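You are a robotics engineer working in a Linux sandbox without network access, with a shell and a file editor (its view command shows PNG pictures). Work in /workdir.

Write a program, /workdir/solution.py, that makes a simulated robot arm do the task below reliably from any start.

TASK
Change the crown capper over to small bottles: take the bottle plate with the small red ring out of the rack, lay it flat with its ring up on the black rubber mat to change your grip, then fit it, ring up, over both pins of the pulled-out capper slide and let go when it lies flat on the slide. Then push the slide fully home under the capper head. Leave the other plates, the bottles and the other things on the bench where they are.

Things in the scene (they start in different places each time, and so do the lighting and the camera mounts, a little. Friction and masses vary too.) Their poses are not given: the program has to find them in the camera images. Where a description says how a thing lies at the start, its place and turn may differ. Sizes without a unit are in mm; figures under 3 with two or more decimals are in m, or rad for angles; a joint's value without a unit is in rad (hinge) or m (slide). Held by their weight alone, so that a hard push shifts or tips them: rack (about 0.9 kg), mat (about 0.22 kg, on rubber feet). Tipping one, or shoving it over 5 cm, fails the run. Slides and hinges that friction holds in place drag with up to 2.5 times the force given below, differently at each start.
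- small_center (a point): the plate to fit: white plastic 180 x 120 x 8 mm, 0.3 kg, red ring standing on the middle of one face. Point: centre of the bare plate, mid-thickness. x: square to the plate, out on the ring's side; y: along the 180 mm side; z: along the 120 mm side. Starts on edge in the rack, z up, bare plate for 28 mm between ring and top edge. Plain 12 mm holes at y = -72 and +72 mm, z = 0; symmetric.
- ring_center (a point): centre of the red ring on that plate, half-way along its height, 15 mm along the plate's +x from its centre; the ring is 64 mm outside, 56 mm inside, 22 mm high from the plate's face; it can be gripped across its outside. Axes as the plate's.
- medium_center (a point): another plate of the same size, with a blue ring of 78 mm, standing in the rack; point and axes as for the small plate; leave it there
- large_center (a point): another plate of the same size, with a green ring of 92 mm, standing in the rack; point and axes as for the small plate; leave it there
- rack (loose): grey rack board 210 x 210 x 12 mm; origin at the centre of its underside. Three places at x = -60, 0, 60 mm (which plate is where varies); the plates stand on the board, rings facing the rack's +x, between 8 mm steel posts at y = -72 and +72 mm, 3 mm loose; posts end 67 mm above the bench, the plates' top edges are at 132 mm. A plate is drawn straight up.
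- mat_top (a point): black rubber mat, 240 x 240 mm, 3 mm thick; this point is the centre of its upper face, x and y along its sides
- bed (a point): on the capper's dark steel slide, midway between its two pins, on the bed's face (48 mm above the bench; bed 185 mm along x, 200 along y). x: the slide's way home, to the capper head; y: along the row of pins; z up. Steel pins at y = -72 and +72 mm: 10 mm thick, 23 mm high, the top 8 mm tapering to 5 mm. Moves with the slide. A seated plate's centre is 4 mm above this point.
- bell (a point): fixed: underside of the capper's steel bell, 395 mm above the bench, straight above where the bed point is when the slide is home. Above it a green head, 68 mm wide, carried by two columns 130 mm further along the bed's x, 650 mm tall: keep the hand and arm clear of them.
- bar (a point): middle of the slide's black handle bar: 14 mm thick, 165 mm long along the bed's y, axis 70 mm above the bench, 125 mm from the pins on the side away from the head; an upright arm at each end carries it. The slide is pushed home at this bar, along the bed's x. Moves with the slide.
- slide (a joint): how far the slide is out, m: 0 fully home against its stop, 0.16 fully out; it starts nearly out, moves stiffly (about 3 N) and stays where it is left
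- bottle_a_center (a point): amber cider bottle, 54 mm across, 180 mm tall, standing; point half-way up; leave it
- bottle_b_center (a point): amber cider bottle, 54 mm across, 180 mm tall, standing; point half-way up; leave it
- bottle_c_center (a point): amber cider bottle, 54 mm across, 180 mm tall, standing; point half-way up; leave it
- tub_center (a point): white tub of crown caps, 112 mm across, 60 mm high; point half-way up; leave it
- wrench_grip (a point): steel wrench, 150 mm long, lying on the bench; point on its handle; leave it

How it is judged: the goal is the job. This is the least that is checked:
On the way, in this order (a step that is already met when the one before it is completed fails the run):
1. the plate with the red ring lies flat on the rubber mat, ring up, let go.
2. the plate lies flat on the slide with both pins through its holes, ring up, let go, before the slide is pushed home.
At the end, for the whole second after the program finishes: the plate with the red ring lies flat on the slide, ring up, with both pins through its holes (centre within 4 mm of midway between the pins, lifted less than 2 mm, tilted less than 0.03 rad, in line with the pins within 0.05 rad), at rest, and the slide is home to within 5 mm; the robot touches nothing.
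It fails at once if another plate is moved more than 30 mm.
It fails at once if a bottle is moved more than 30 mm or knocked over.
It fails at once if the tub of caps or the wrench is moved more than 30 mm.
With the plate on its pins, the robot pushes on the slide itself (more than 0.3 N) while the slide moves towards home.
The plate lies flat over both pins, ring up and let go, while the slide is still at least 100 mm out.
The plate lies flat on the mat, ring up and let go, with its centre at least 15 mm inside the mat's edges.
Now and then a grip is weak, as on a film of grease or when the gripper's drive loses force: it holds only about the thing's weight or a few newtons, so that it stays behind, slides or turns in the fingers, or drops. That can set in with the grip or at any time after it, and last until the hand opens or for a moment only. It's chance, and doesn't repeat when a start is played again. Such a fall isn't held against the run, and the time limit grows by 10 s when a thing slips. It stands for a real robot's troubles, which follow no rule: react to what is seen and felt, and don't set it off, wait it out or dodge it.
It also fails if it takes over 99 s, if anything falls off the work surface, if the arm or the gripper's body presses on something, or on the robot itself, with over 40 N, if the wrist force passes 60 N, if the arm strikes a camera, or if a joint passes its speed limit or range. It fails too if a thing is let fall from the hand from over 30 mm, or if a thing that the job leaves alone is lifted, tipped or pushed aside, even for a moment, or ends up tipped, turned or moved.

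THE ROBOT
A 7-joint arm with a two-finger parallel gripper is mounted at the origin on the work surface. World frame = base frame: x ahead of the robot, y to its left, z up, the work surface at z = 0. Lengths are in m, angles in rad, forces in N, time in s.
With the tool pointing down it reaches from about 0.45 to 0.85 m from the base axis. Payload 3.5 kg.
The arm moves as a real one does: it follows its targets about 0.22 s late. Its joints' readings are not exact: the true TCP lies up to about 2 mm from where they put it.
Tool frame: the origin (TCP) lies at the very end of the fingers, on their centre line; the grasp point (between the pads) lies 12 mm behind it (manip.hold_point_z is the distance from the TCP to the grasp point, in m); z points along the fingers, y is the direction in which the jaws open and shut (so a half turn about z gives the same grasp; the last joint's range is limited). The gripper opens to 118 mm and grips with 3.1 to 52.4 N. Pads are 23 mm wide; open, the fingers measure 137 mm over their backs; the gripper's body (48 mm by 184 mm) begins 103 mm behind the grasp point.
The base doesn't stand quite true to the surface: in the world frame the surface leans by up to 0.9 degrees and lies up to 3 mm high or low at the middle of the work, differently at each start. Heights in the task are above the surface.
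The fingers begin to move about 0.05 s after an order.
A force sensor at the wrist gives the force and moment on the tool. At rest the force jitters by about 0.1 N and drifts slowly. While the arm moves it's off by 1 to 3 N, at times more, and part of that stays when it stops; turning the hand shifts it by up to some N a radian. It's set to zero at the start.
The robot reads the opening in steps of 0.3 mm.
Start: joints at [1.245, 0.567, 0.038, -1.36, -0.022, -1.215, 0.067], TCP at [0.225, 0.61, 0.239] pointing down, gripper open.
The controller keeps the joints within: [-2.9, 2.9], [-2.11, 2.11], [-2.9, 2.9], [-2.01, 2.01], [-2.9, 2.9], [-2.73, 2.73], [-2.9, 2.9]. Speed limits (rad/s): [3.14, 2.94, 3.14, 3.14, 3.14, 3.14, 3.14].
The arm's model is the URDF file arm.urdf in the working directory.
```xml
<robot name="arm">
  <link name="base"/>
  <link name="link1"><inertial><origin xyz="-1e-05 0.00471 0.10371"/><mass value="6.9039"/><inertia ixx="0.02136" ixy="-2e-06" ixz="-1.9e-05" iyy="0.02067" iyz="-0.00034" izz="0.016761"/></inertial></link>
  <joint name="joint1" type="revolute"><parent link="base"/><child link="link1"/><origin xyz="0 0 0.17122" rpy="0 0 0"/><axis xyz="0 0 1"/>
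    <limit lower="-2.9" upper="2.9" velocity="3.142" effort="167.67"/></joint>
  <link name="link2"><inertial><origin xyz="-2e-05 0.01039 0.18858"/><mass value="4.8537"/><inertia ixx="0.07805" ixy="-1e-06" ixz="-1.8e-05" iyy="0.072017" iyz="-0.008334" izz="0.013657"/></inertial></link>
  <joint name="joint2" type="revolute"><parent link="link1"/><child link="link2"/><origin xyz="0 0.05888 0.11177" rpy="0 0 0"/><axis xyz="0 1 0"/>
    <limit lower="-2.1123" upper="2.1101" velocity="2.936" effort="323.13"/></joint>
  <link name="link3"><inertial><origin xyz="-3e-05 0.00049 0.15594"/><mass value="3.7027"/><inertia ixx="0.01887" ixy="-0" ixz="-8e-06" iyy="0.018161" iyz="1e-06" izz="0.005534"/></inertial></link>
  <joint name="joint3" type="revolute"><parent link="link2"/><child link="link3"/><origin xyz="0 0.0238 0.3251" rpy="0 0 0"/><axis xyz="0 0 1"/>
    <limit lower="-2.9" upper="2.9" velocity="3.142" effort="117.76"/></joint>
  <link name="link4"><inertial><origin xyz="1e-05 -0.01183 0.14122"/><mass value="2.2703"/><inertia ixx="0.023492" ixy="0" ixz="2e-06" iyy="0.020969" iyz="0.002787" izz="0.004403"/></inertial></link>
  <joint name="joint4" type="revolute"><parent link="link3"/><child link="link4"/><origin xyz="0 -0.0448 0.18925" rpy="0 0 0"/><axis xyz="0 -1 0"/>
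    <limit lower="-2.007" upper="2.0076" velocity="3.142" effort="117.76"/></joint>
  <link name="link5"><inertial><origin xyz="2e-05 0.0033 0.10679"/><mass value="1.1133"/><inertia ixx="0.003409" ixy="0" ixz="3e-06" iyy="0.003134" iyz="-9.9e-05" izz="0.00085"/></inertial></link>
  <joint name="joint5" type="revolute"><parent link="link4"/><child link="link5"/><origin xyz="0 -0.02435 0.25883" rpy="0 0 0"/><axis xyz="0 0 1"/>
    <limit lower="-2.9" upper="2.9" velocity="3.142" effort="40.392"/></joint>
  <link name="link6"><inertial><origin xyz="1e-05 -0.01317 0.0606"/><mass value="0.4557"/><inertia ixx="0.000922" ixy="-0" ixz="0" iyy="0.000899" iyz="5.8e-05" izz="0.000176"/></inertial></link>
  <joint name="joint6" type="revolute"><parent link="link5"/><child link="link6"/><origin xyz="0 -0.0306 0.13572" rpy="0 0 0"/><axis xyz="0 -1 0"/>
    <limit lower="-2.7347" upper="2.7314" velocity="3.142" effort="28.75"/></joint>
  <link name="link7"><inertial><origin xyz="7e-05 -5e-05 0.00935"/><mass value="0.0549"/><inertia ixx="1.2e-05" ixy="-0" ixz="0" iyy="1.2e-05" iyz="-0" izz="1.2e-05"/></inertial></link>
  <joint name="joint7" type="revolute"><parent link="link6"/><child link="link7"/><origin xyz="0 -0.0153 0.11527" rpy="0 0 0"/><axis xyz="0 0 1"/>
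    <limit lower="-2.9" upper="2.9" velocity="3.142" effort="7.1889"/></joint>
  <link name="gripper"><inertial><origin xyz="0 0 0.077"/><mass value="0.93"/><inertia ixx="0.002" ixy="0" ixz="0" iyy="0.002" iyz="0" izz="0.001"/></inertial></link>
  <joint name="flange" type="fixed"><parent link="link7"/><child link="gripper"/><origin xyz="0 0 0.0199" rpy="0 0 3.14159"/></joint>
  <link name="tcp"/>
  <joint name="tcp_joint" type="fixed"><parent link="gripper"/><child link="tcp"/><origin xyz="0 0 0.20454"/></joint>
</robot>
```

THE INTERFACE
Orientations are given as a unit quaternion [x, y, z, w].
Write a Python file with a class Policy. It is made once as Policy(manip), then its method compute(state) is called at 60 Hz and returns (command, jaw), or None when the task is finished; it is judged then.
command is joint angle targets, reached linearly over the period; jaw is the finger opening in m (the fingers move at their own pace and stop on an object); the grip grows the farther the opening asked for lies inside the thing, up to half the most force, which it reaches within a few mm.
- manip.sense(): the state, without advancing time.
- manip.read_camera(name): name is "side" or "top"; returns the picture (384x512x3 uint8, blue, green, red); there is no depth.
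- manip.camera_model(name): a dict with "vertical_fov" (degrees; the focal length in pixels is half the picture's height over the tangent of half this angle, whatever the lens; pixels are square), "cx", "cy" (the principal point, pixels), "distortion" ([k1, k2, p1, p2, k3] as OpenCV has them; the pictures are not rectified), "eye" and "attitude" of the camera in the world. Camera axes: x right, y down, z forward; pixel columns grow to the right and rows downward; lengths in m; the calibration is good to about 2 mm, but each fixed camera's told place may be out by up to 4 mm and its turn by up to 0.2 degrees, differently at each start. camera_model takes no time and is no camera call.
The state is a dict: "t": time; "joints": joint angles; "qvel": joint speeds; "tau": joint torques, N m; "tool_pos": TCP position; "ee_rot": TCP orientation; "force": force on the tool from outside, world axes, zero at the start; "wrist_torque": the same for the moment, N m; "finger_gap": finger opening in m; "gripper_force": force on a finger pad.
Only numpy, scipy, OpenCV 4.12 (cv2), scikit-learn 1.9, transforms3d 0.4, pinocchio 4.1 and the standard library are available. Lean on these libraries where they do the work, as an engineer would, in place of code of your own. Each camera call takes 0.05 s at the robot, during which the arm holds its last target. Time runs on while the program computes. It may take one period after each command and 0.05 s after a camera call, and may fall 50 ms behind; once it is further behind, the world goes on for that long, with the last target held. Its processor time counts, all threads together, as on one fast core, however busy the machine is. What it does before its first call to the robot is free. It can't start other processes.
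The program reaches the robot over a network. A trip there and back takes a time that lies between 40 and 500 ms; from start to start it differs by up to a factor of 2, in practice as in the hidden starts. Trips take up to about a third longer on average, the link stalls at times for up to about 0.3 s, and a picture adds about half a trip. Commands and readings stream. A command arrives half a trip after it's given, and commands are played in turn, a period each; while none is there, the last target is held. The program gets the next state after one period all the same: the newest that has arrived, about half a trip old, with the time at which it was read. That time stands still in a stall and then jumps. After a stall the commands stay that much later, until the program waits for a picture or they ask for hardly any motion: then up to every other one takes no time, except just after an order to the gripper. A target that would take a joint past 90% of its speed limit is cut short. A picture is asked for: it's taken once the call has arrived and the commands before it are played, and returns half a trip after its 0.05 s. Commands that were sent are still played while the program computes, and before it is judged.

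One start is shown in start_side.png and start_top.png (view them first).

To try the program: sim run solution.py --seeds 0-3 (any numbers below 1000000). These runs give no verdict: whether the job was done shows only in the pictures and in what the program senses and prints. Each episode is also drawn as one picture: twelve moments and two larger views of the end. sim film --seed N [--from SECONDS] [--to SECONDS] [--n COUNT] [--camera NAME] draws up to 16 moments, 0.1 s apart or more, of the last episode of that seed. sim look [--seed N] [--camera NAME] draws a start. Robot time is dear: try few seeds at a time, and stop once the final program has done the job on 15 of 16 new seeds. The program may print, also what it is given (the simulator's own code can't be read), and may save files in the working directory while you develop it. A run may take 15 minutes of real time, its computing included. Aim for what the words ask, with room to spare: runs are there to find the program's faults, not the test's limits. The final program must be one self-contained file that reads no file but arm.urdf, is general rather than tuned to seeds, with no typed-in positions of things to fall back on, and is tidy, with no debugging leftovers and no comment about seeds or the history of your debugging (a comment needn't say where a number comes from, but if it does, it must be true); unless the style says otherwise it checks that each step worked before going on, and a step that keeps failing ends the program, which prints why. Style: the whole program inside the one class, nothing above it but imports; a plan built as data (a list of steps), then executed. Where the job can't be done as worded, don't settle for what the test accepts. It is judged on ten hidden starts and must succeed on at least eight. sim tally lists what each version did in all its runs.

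View /workdir/start_side.png

View /workdir/start_top.png

```bash
cd /workdir; ls -la; sim --help; sim run --help; sim look --help; sim film --help; nproc; python3 -V
```

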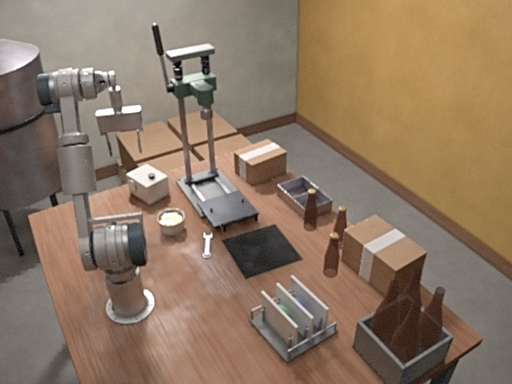

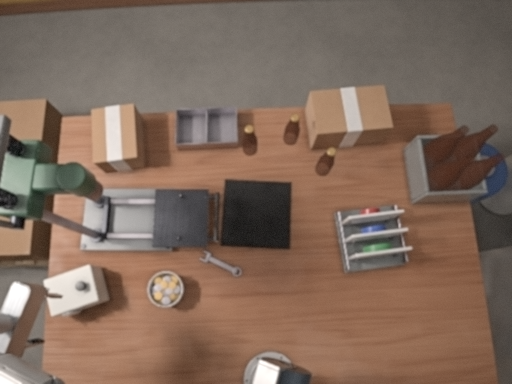

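```text
total 540
drwxr-xr-x  3 agent agent   4096 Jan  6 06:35 .
drwxr-xr-x 23 root  root    4096 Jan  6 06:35 ..
-rw-r--r--  1 agent agent   3471 Jan  1  1970 arm.urdf
drwxr-xr-x  2 agent agent   4096 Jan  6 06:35 pics
-rw-r--r--  1 agent agent 288166 Jan  1  1970 start_side.png
-rw-r--r--  1 agent agent 241968 Jan  1  1970 start_top.png
usage: sim [-h] {run,look,film,tally} ...

positional arguments:
  {run,look,film,tally}

options:
  -h, --help            show this help message and exit
usage: sim run [-h] [--seeds SEEDS] [--film] program

positional arguments:
  program

options:
  -h, --help     show this help message and exit
  --seeds SEEDS
  --film
usage: sim look [-h] [--seed SEED] [--camera CAMERA]

options:
  -h, --help       show this help message and exit
  --seed SEED
  --camera CAMERA
usage: sim film [-h] [--seed SEED] [--from START] [--to STOP] [--n N]
                [--camera CAMERA]

options:
  -h, --help       show this help message and exit
  --seed SEED
  --from START
  --to STOP
  --n N
  --camera CAMERA
4
Python 3.13.15
```

```bash
cd /workdir; mkdir -p data; cat > cap.py <<'E'
import numpy as np, pickle, time, glob
class Policy:
    def __init__(s, m):
        s.m=m
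    def compute(s, st):
        m=s.m
        d={}
        for n in ('top','side'):
            d[n]=[m.read_camera(n) for _ in range(3)]; d[n+'_m']=m.camera_model(n)
            print(n,d[n+'_m'], m.sense()['t'])
        d['st']=st
        print(st, m.hold_point_z, dir(m))
        k=len(glob.glob('data/s*.pkl'))
        pickle.dump(d,open('data/s%d_%d.pkl'%(k,time.time_ns()%100000),'wb'))
        return None
E
sim run cap.py --seeds 0-1; ls data pics; sim look --seed 5; ls pics
```

```text
seed 0: ran (2.29 s)
  peaks (forces smoothed over 0.04 s; joint_speed as a share of its limit): {'wrist_N': 0.02, 'joint_speed': 0.0}
  printed:
    top {'vertical_fov': 52.36468125408036, 'cx': 253.1461269695781, 'cy': 192.6334815441674, 'distortion': array([-0.06776369,  0.        ,  0.        ,  0.        ,  0.        ]), 'eye': array([0.28373848, 0.02756407, 1.34802861]), 'attitude': array([-0.69408149,  0.71083367, -0.07770741,  0.08323423])} 0.4583
    side {'vertical_fov': 42.59720333762626, 'cx': 250.38409674880361, 'cy': 193.2005918894555, 'distortion': array([-0.19526574,  0.        ,  0.        ,  0.        ,  0.        ]), 'eye': array([-0.17049651, -1.23685593,  1.25372318]), 'attitude': array([ 0.85830352, -0.22261778,  0.11826054, -0.44695731])} 0.9583
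    {'t': 0.0, 'joints': array([ 1.24480028,  0.56745016,  0.0386132 , -1.36060631, -0.02201467,
           -1.21530164,  0.06700376]), 'qvel': array([-0.00085138, -0.00014187, -0.00048497, -0.00022435,  0.00056385,
            0.0008223 , -0.00017495]), 'tau': array([-7.72025723e-02, -3.96725163e+01, -1.74319255e+00,  1.51730791e+01,
           -5.72266703e-01, -2.16163831e-02,  7.98928732e-03]), 'tool_pos': array([0.2244483 , 0.6097216 , 0.23775502]), 'ee_rot': array([ 8.20204844e-01,  5.72069539e-01, -5.63848713e-04,  3.73657046e-04]), 'force': array([0., 0., 0.]), 'wrist_torque': array([-0.00314555, -0.00203466, -0.00473141]), 'gripper_force': 0.0, 'finger_gap': 0.118016} 0.0115 ['IKError', '__class__', '__delattr__', '__dict__', '__dir__', '__doc__', '__eq__', '__format__', '__ge__', '__getattribute__', '__getstate__', '__gt__', '__hash__', '__init__', '__init_subclass__', '__le__', '__lt__', '__module__', '__ne__', '__new__', '__reduce__', '__reduce_ex__', '__repr__', '__setattr__', '__sizeof__', '__str__', '__subclasshook__', '__weakref__', 'camera_model', 'hold_point_z', 'read_camera', 'sense']
seed 1: ran (2.61 s)
  peaks (forces smoothed over 0.04 s; joint_speed as a share of its limit): {'wrist_N': 0.02, 'joint_speed': 0.0}
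  printed:
    top {'vertical_fov': 52.36468125408036, 'cx': 253.1461269695781, 'cy': 192.6334815441674, 'distortion': array([-0.06776369,  0.        ,  0.        ,  0.        ,  0.        ]), 'eye': array([0.28537494, 0.04976271, 1.37113373]), 'attitude': array([-0.68869959,  0.71641629, -0.07781065,  0.07991292])} 0.6083
    side {'vertical_fov': 42.59720333762626, 'cx': 250.38409674880361, 'cy': 193.2005918894555, 'distortion': array([-0.19526574,  0.        ,  0.        ,  0.        ,  0.        ]), 'eye': array([-0.15540138, -1.21075595,  1.28530055]), 'attitude': array([ 0.85859593, -0.24104992,  0.10477481, -0.44014794])} 1.25
    {'t': 0.0, 'joints': array([ 1.24481641,  0.56744162,  0.03861513, -1.36061225, -0.0220109 ,
           -1.21529958,  0.06699887]), 'qvel': array([-0.00050268,  0.00014893,  0.00072771,  0.00055351,  0.00061036,
            0.00107442,  0.00024524]), 'tau': array([-5.07414334e-01, -3.92025059e+01, -1.82192018e+00,  1.18612483e+01,
           -5.85204573e-01,  7.93070912e-03,  7.83998204e-03]), 'tool_pos': array([0.22443576, 0.60972436, 0.23775811]), 'ee_rot': array([ 8.20198706e-01,  5.72078341e-01, -5.63347969e-04,  3.70520975e-04]), 'force': array([0., 0., 0.]), 'wrist_torque': array([ 0.00466901, -0.01068247,  0.00316052]), 'gripper_force': 0.0, 'finger_gap': 0.118016} 0.0115 ['IKError', '__class__', '__delattr__', '__dict__', '__dir__', '__doc__', '__eq__', '__format__', '__ge__', '__getattribute__', '__getstate__', '__gt__', '__hash__', '__init__', '__init_subclass__', '__le__', '__lt__', '__module__', '__ne__', '__new__', '__reduce__', '__reduce_ex__', '__repr__', '__setattr__', '__sizeof__', '__str__', '__subclasshook__', '__weakref__', 'camera_model', 'hold_point_z', 'read_camera', 'sense']
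2 run
data:
s0_94013.pkl
s1_71078.pkl

pics:
picture: /workdir/pics/look_1.png
look_1.png
```

```bash
cd /workdir; sed -i 's/^ *print(.*$//' cap.py; sim run cap.py --seeds 2-11 | grep ran; ls data; cat > v.py <<'E'
import pickle,glob,cv2,numpy as np
fs=sorted(glob.glob('data/s*.pkl'),key=lambda f:int(f[6:].split('_')[0]))
D=[pickle.load(open(f,'rb')) for f in fs]
if __name__=='__main__':
  for n in('top','side'):
    cv2.imwrite(f'pics/all_{n}.png',np.vstack([np.hstack([d[n][0] for d in D[i*3:i*3+3]]) for i in range(4)]))
  print([np.std(d['top'][0].astype(float)-d['top'][1]) for d in D])
E
python3 v.py
```

View /workdir/pics/all_top.png

View /workdir/pics/all_side.png

```text
seed 2: ran (2.29 s)
seed 3: ran (2.43 s)
seed 4: ran (2.81 s)
seed 5: ran (2.4 s)
seed 6: ran (2.53 s)
seed 7: ran (2.28 s)
seed 8: ran (2.61 s)
seed 9: ran (2.6 s)
seed 10: ran (2.28 s)
seed 11: ran (2.3 s)
s0_94013.pkl
s10_20353.pkl
s11_30023.pkl
s1_71078.pkl
s2_34090.pkl
s3_76096.pkl
s4_26303.pkl
s5_25545.pkl
s6_83770.pkl
s7_9136.pkl
s8_18339.pkl
s9_58718.pkl
[np.float64(2.1095572105744607), np.float64(2.1900227511613437), np.float64(2.247814008917265), np.float64(2.1366606454441057), np.float64(2.242620455316248), np.float64(2.232149528606981), np.float64(2.120022337271149), np.float64(2.1685493765968844), np.float64(2.1702115959888886), np.float64(2.1899902409892626), np.float64(2.1949957177354285), np.float64(2.1341289502166587)]
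```

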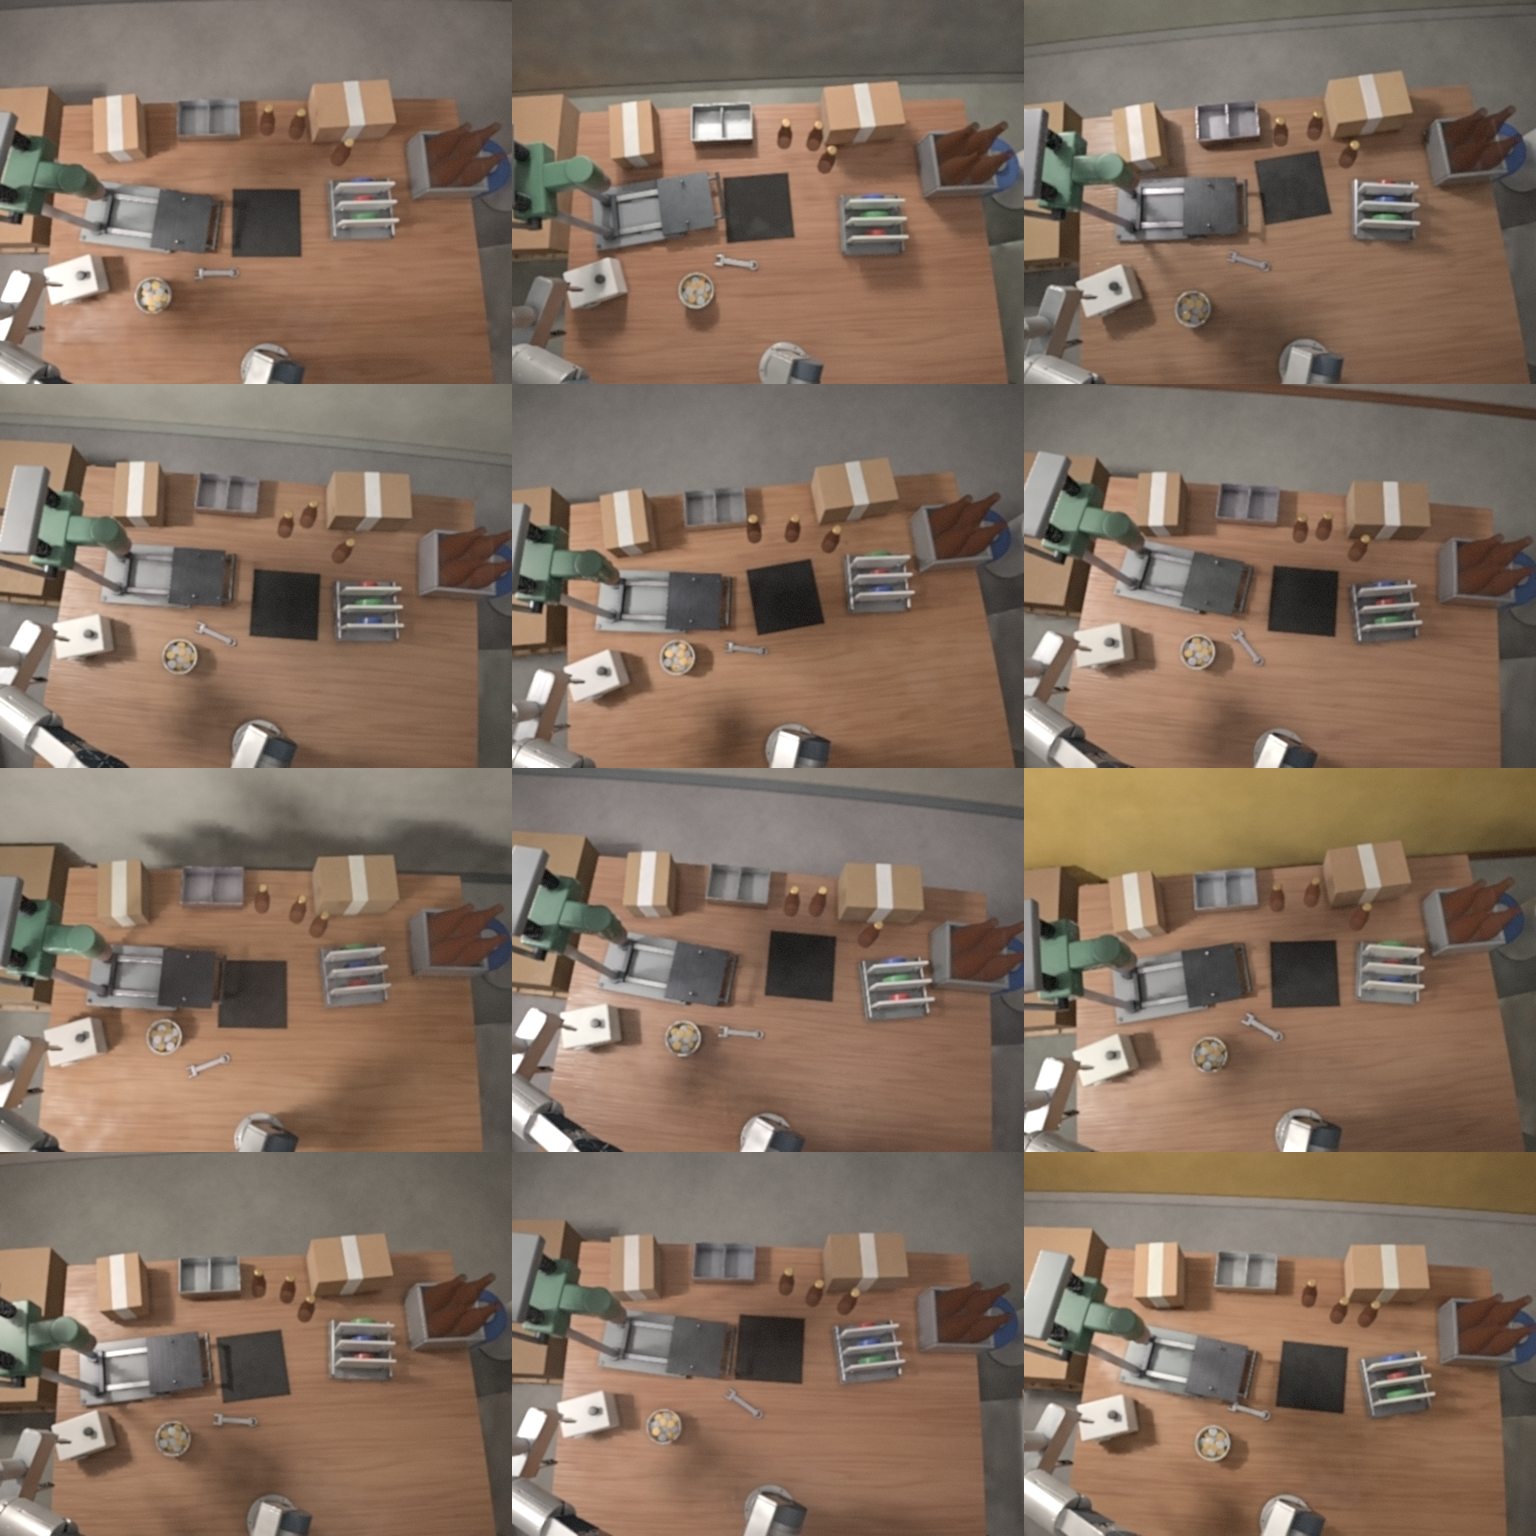

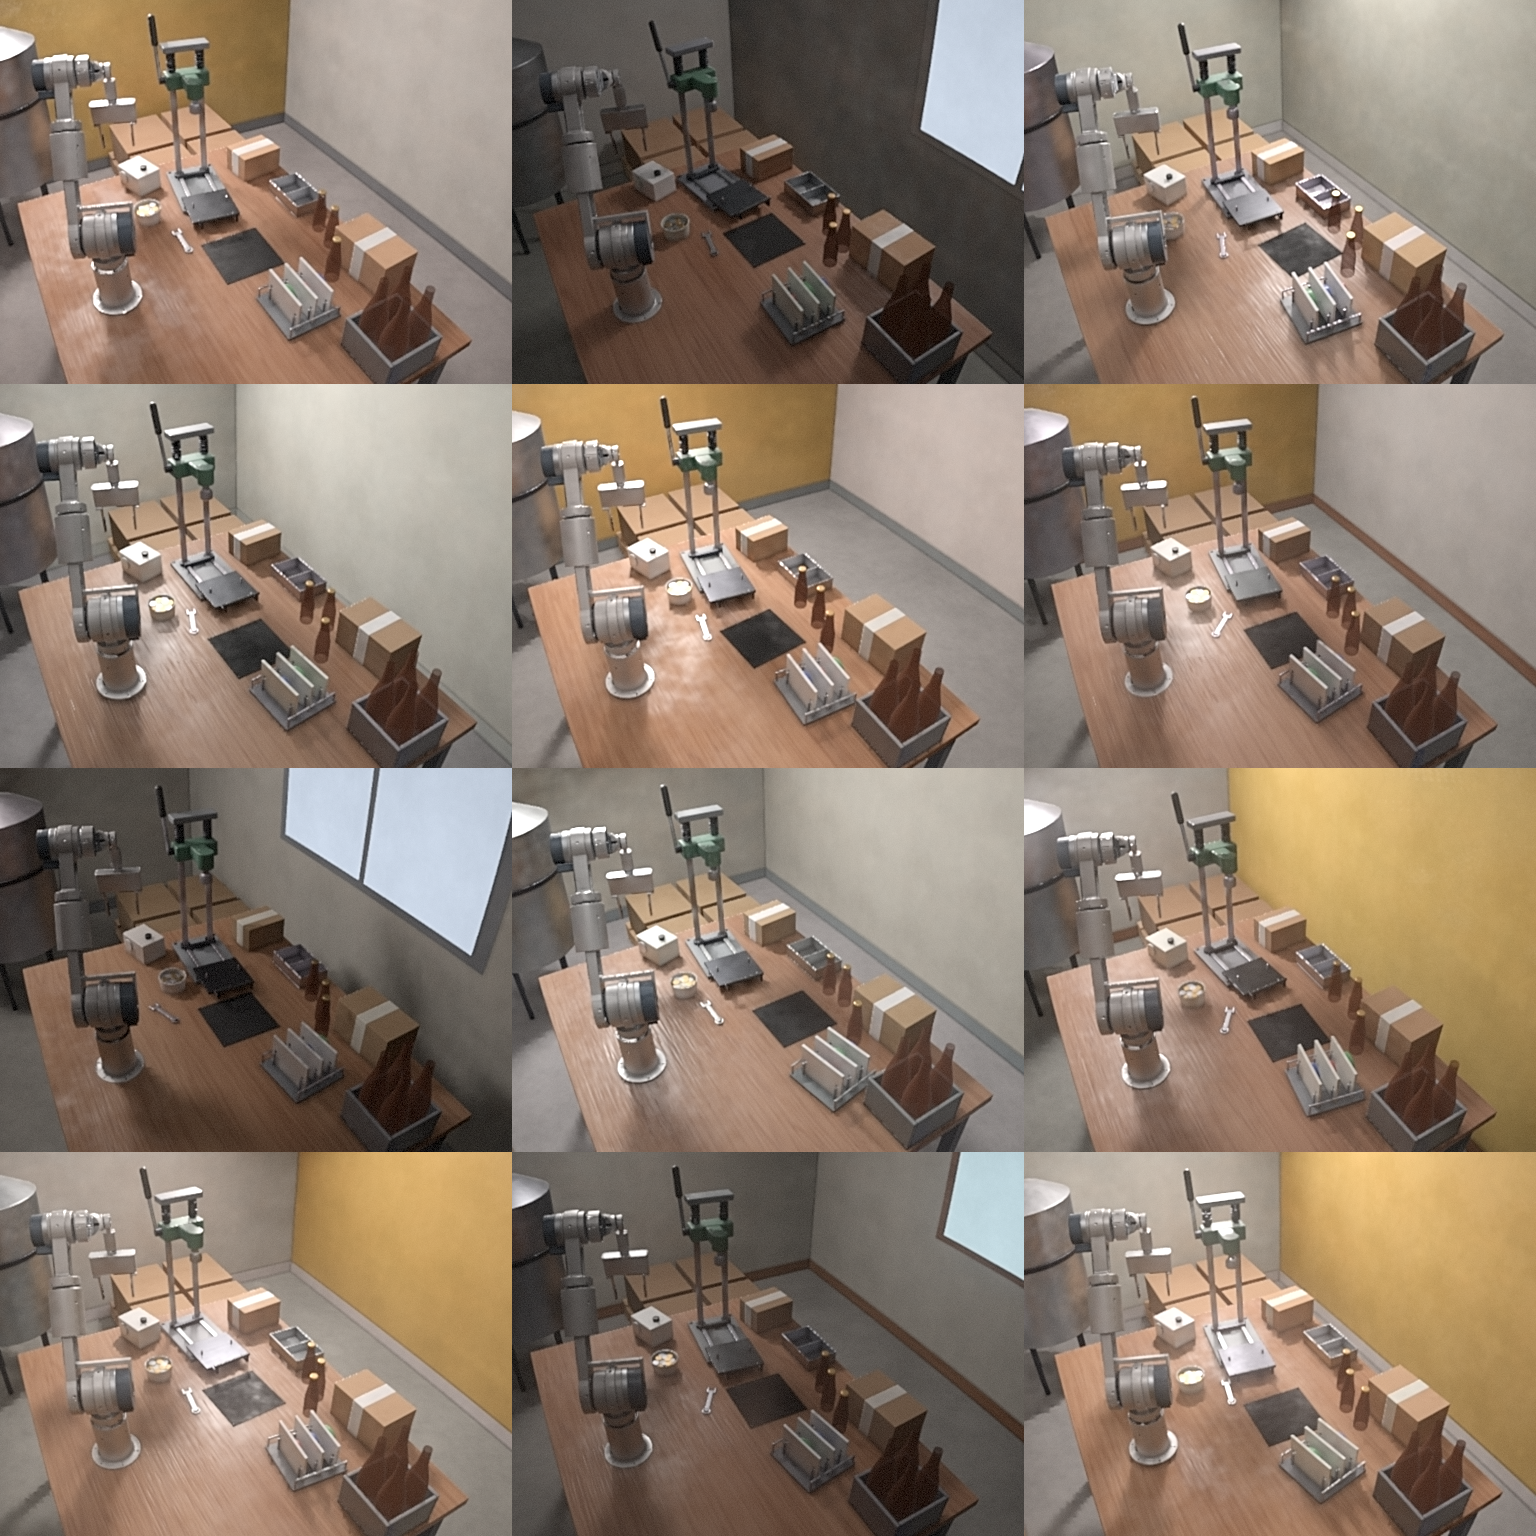

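```bash
cd /workdir; cat >> v.py <<'E'
from scipy.spatial.transform import Rotation as Rot
def proj(m,P):
    P=np.asarray(P,float); c=(P-m['eye'])@Rot.from_quat(m['attitude']).as_matrix()
    xy=c[...,:2]/c[...,2:]; r2=(xy**2).sum(-1,keepdims=True)
    f=192/np.tan(np.radians(m['vertical_fov']/2))
    return xy*(1+m['distortion'][0]*r2)*f+[m['cx'],m['cy']]
def ortho(d,n,x0,x1,y0,y1,z,res):
    X,Y=np.meshgrid(np.arange(x1,x0,-res),np.arange(y1,y0,-res),indexing='ij')
    uv=proj(d[n+'_m'],np.stack([X,Y,X*0+z],-1)).astype(np.float32)
    im=np.mean(d[n],0).astype(np.float32)
    return cv2.remap(im,uv[...,0],uv[...,1],cv2.INTER_CUBIC).clip(0,255).astype(np.uint8)
E
python3 -c "
from v import *
cv2.imwrite('pics/a.png',np.vstack([np.hstack([(255*(ortho(d,'top',.38,.76,.1,.6,.048,.001)/255)**.7).astype('uint8') for d in D[i*3:i*3+3]]) for i in range(4)]))
cv2.imwrite('pics/b.png',np.vstack([np.hstack([ortho(d,'top',.36,.76,-.55,-.15,.132,.001) for d in D[i*4:i*4+4]]) for i in range(3)]))
cv2.imwrite('pics/c.png',np.vstack([np.hstack([(255*(ortho(d,'side',.38,.76,.1,.6,.048,.001)/255)**.7).astype('uint8') for d in D[i*3:i*3+3]]) for i in range(4)]))
"
```

View /workdir/pics/a.png

View /workdir/pics/b.png

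View /workdir/pics/c.png

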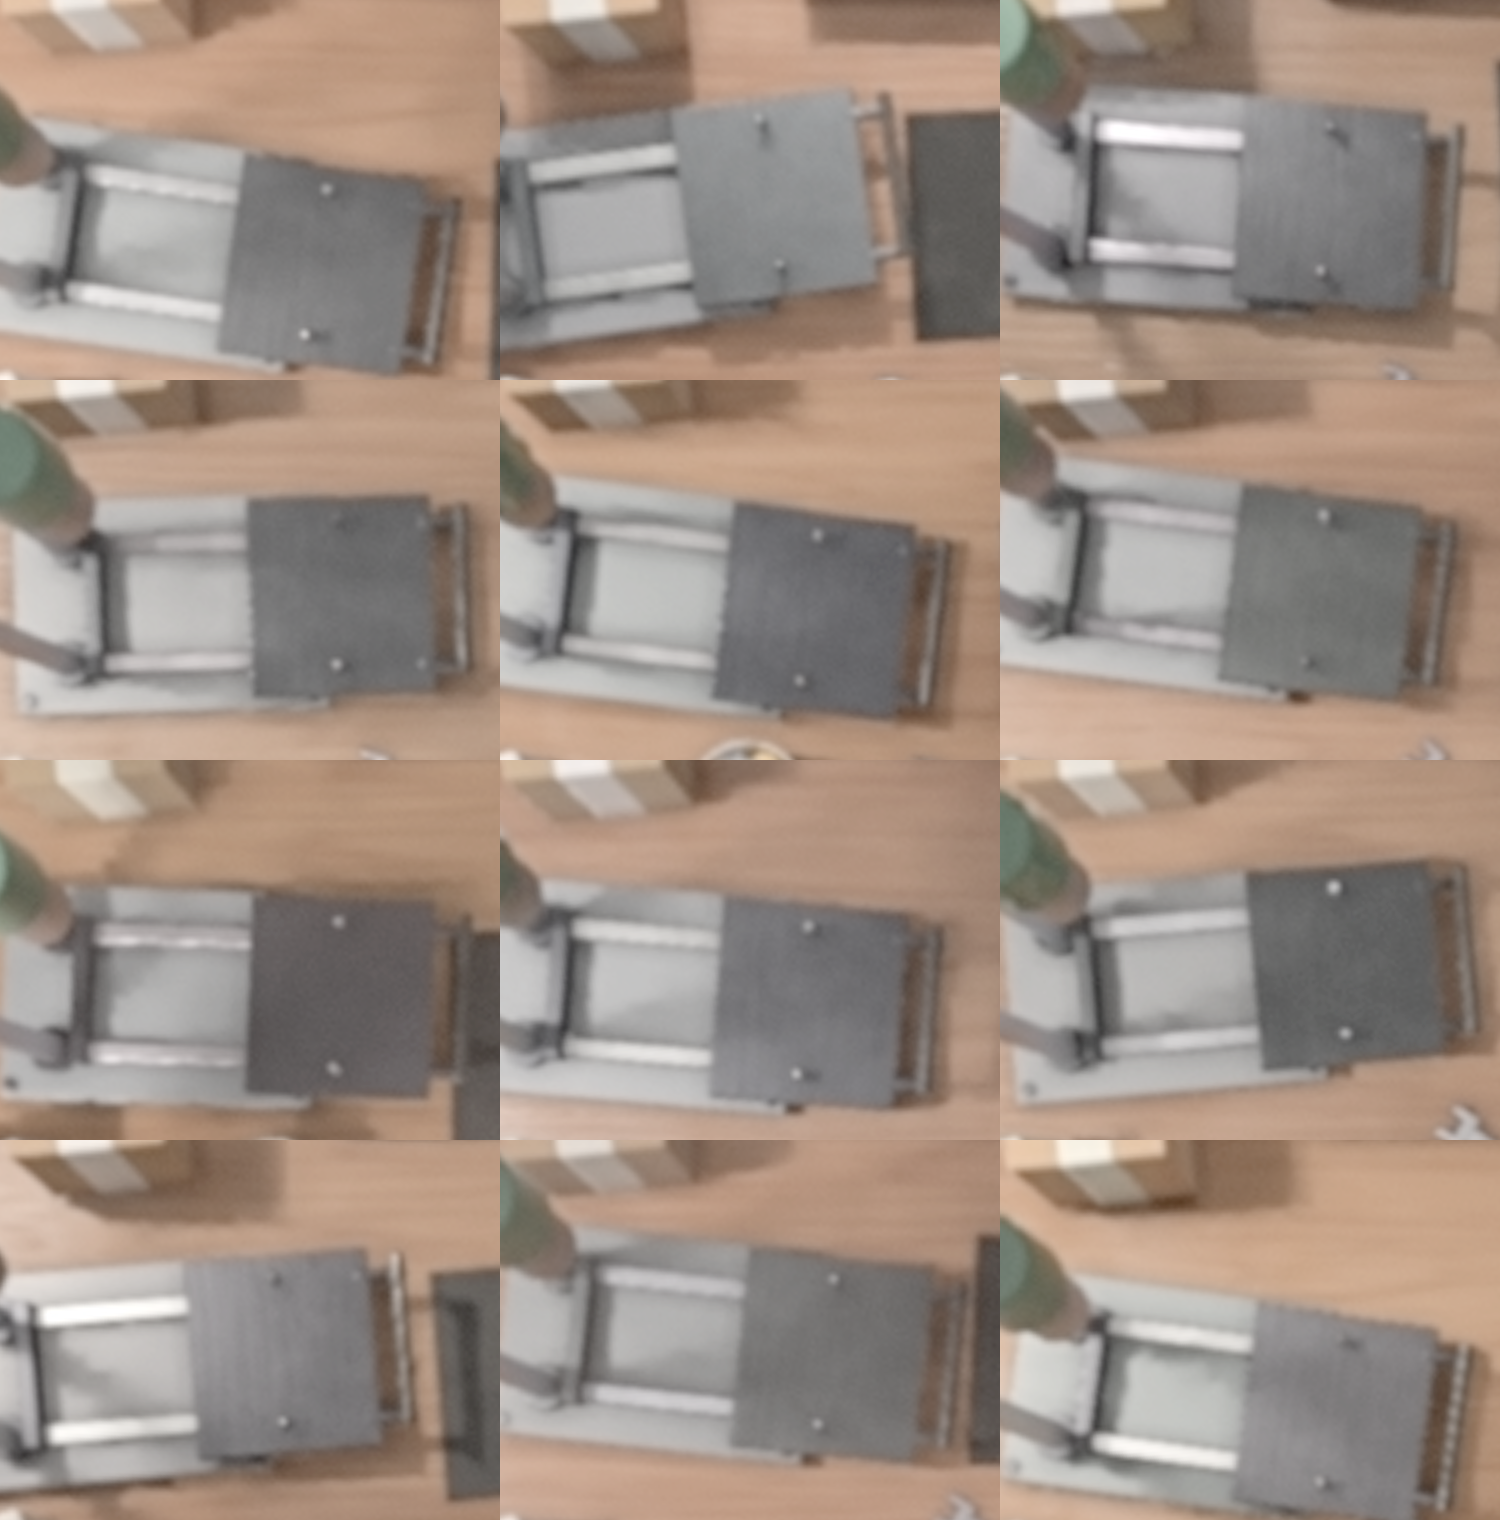

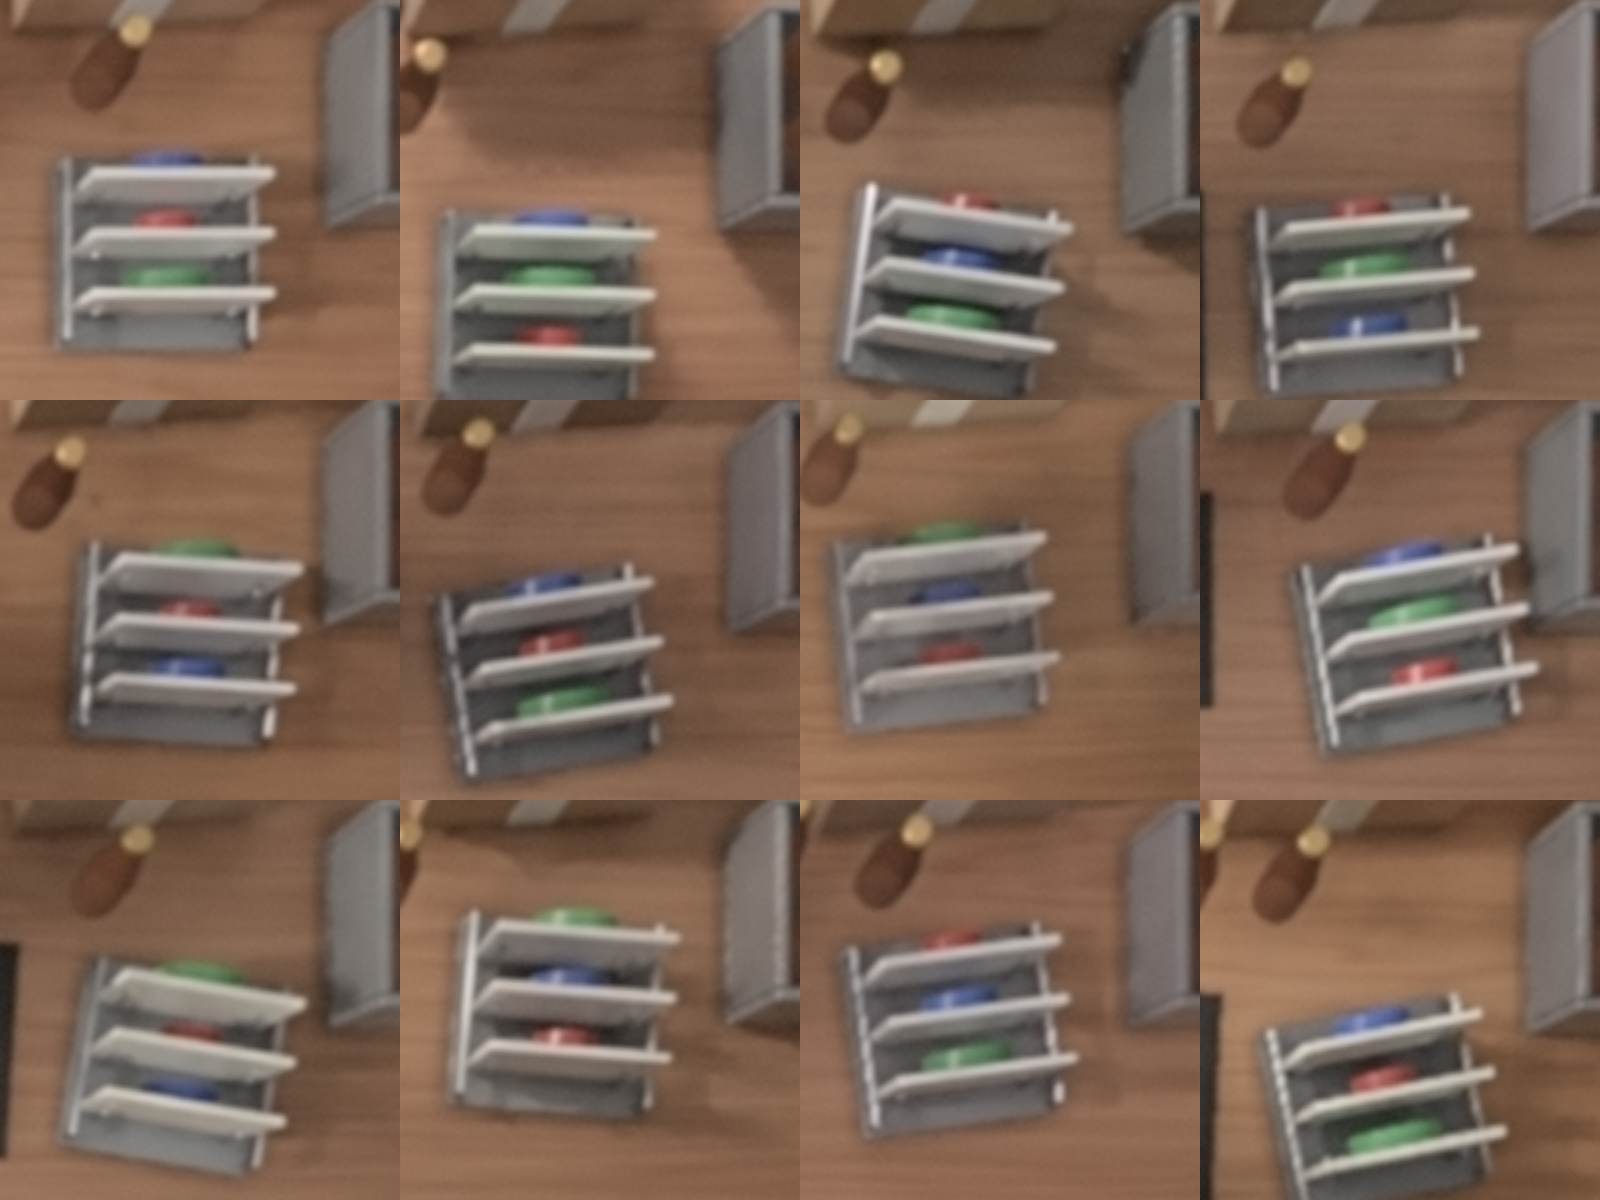

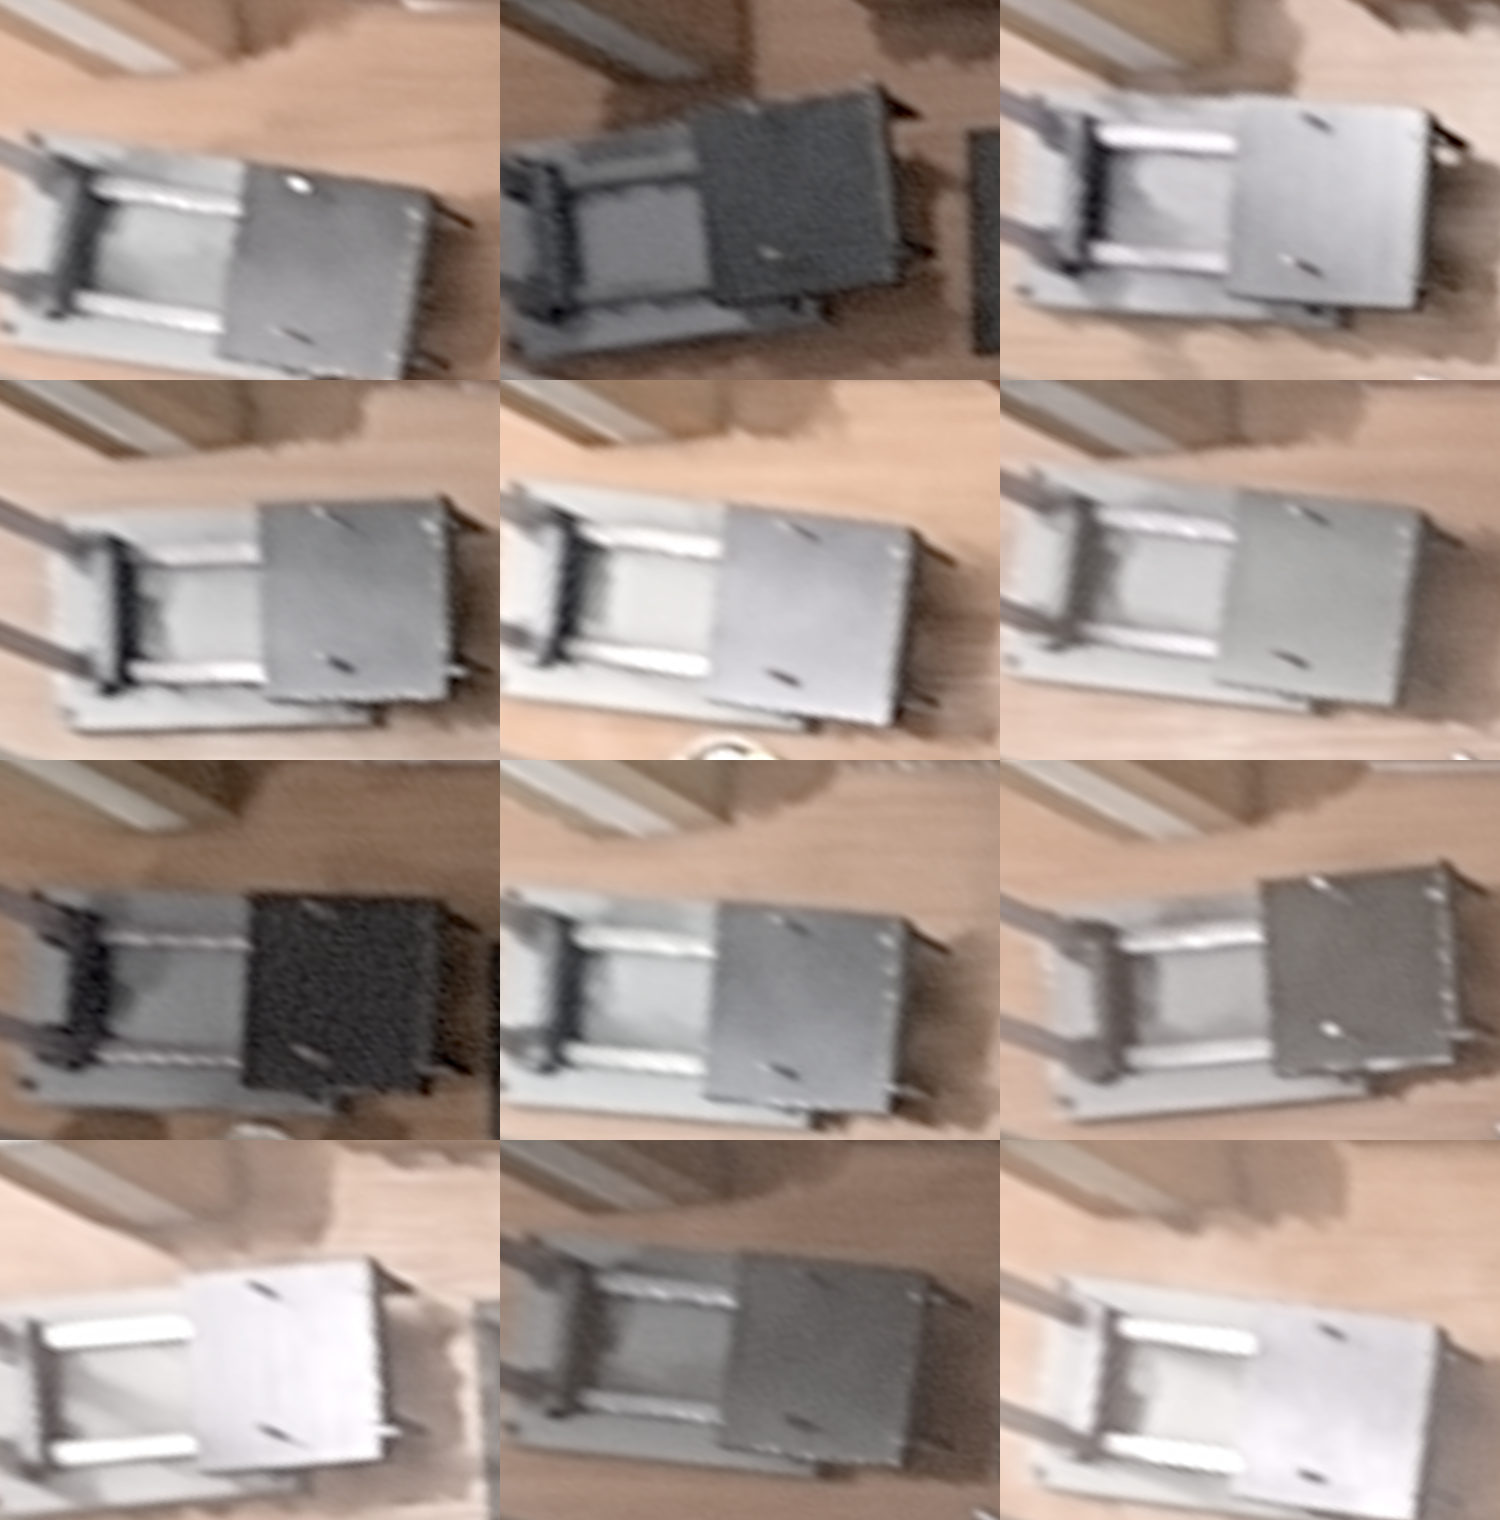

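```bash
cd /workdir; cat > per.py <<'E'
from v import *
import time
from scipy.optimize import least_squares
class P:
    def __init__(s,d): s.m=d['top_m']; s.im=np.mean(d['top'][:2],0).astype(np.float32)
    def sample(s,pose,u,v,z):
        c,n=np.cos(pose[2]),np.sin(pose[2])
        u,v=np.broadcast_arrays(u,v)
        uv=proj(s.m,np.stack([pose[0]+c*u-n*v,pose[1]+n*u+c*v,z+0*u],-1)).astype(np.float32)
        return cv2.remap(s.im,uv[...,0],uv[...,1],cv2.INTER_CUBIC,borderMode=cv2.BORDER_REPLICATE)
    def rect(s,size,z,centre,span,yaws,kind,res=.005):
        g=np.arange(-span,span,res); n=len(g)
        base=s.sample((*centre,0),g[None,:],g[:,None],z)
        L=np.log(base.clip(0)+10)
        best=(-1e9,)
        a,b=[int(round(x/res/2)) for x in size]
        for yaw in yaws:
            M=cv2.getRotationMatrix2D((span/res,span/res),np.degrees(yaw),1)
            I=cv2.warpAffine(L,M,(n,n))
            U=cv2.blur(I,(2*a-3,1)); V=cv2.blur(I,(1,2*b-3))
            sh=lambda A,k,ax:np.roll(A,-k,ax)
            sides=[sh(V,k*(a-1),1)-sh(V,k*(a+1),1) for k in(1,-1)]+[sh(U,k*(b-1),0)-sh(U,k*(b+1),0) for k in(1,-1)]
            edge=np.prod([np.linalg.norm(x,axis=2)+.02 for x in sides],0)**.25
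            box=lambda A:cv2.blur(A,(2*a-3,2*b-3))
            gray=I.mean(2); mu=box(gray); sd=np.sqrt((box(gray**2)-mu**2).clip(0)); ch=box(np.abs(I[...,2]-I[...,0]))
            sc=edge-sd-ch
            if kind=='mat': sc-=.3*mu
            j,i=np.unravel_index(sc.argmax(),sc.shape)
            if sc[j,i]>best[0]:
                c,n_=np.cos(yaw),np.sin(yaw)
                best=(sc[j,i],np.array([centre[0]+c*g[i]-n_*g[j],centre[1]+n_*g[i]+c*g[j],yaw]))
        return best
if __name__=='__main__':
  for d in D:
    p=P(d);t=time.process_time()
    print(p.rect((.24,.24),.003,(.55,0),.55,np.radians(np.arange(-45,45,3)),'mat'),p.rect((.185,.2),.048,(.55,0),.55,np.radians(np.arange(0,180,3)),'bed'),time.process_time()-t)
E
python3 per.py
```

```text
(np.float32(0.76603067), array([ 1.23828515, -0.35466682,  0.31415927])) (np.float32(1.0017899), array([ 1.19640231, -0.41977857,  0.20943951])) 1.0508156899999999
(np.float32(0.73952514), array([ 1.23828515, -0.35466682,  0.31415927])) (np.float32(0.98798263), array([-0.10129305,  0.41873901,  0.20943951])) 1.0414272970000003
(np.float32(0.7531824), array([ 1.23828515, -0.35466682,  0.31415927])) (np.float32(0.9878233), array([ 1.19640231, -0.41977857,  0.20943951])) 1.024609376
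(np.float32(0.7574767), array([ 1.23828515, -0.35466682,  0.31415927])) (np.float32(1.0009512), array([ 1.19640231, -0.41977857,  0.20943951])) 1.045568028
(np.float32(0.7540387), array([ 1.23828515, -0.35466682,  0.31415927])) (np.float32(1.0059025), array([ 1.19640231, -0.41977857,  0.20943951])) 1.2299868649999999
(np.float32(0.7560466), array([ 1.23828515, -0.35466682,  0.31415927])) (np.float32(0.99609286), array([-0.10129305,  0.41873901,  0.20943951])) 1.2138554860000008
(np.float32(0.7379486), array([ 1.23828515, -0.35466682,  0.31415927])) (np.float32(1.0043663), array([-0.10129305,  0.41873901,  0.20943951])) 1.1179837389999996
(np.float32(0.7625238), array([ 1.23828515, -0.35466682,  0.31415927])) (np.float32(0.99858), array([ 1.19640231, -0.41977857,  0.20943951])) 0.9612018350000007
(np.float32(0.7518288), array([ 1.23828515, -0.35466682,  0.31415927])) (np.float32(0.9933696), array([-0.10129305,  0.41873901,  0.20943951])) 1.1836976139999997
(np.float32(0.75677663), array([ 1.23828515, -0.35466682,  0.31415927])) (np.float32(0.9943005), array([ 1.19640231, -0.41977857,  0.20943951])) 1.3683144299999999
(np.float32(0.7540203), array([ 1.23828515, -0.35466682,  0.31415927])) (np.float32(1.0004852), array([-0.10129305,  0.41873901,  0.20943951])) 1.4133150529999998
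(np.float32(0.76407933), array([ 1.23828515, -0.35466682,  0.31415927])) (np.float32(1.009515), array([ 1.19640231, -0.41977857,  0.20943951])) 1.3929359380000008
```

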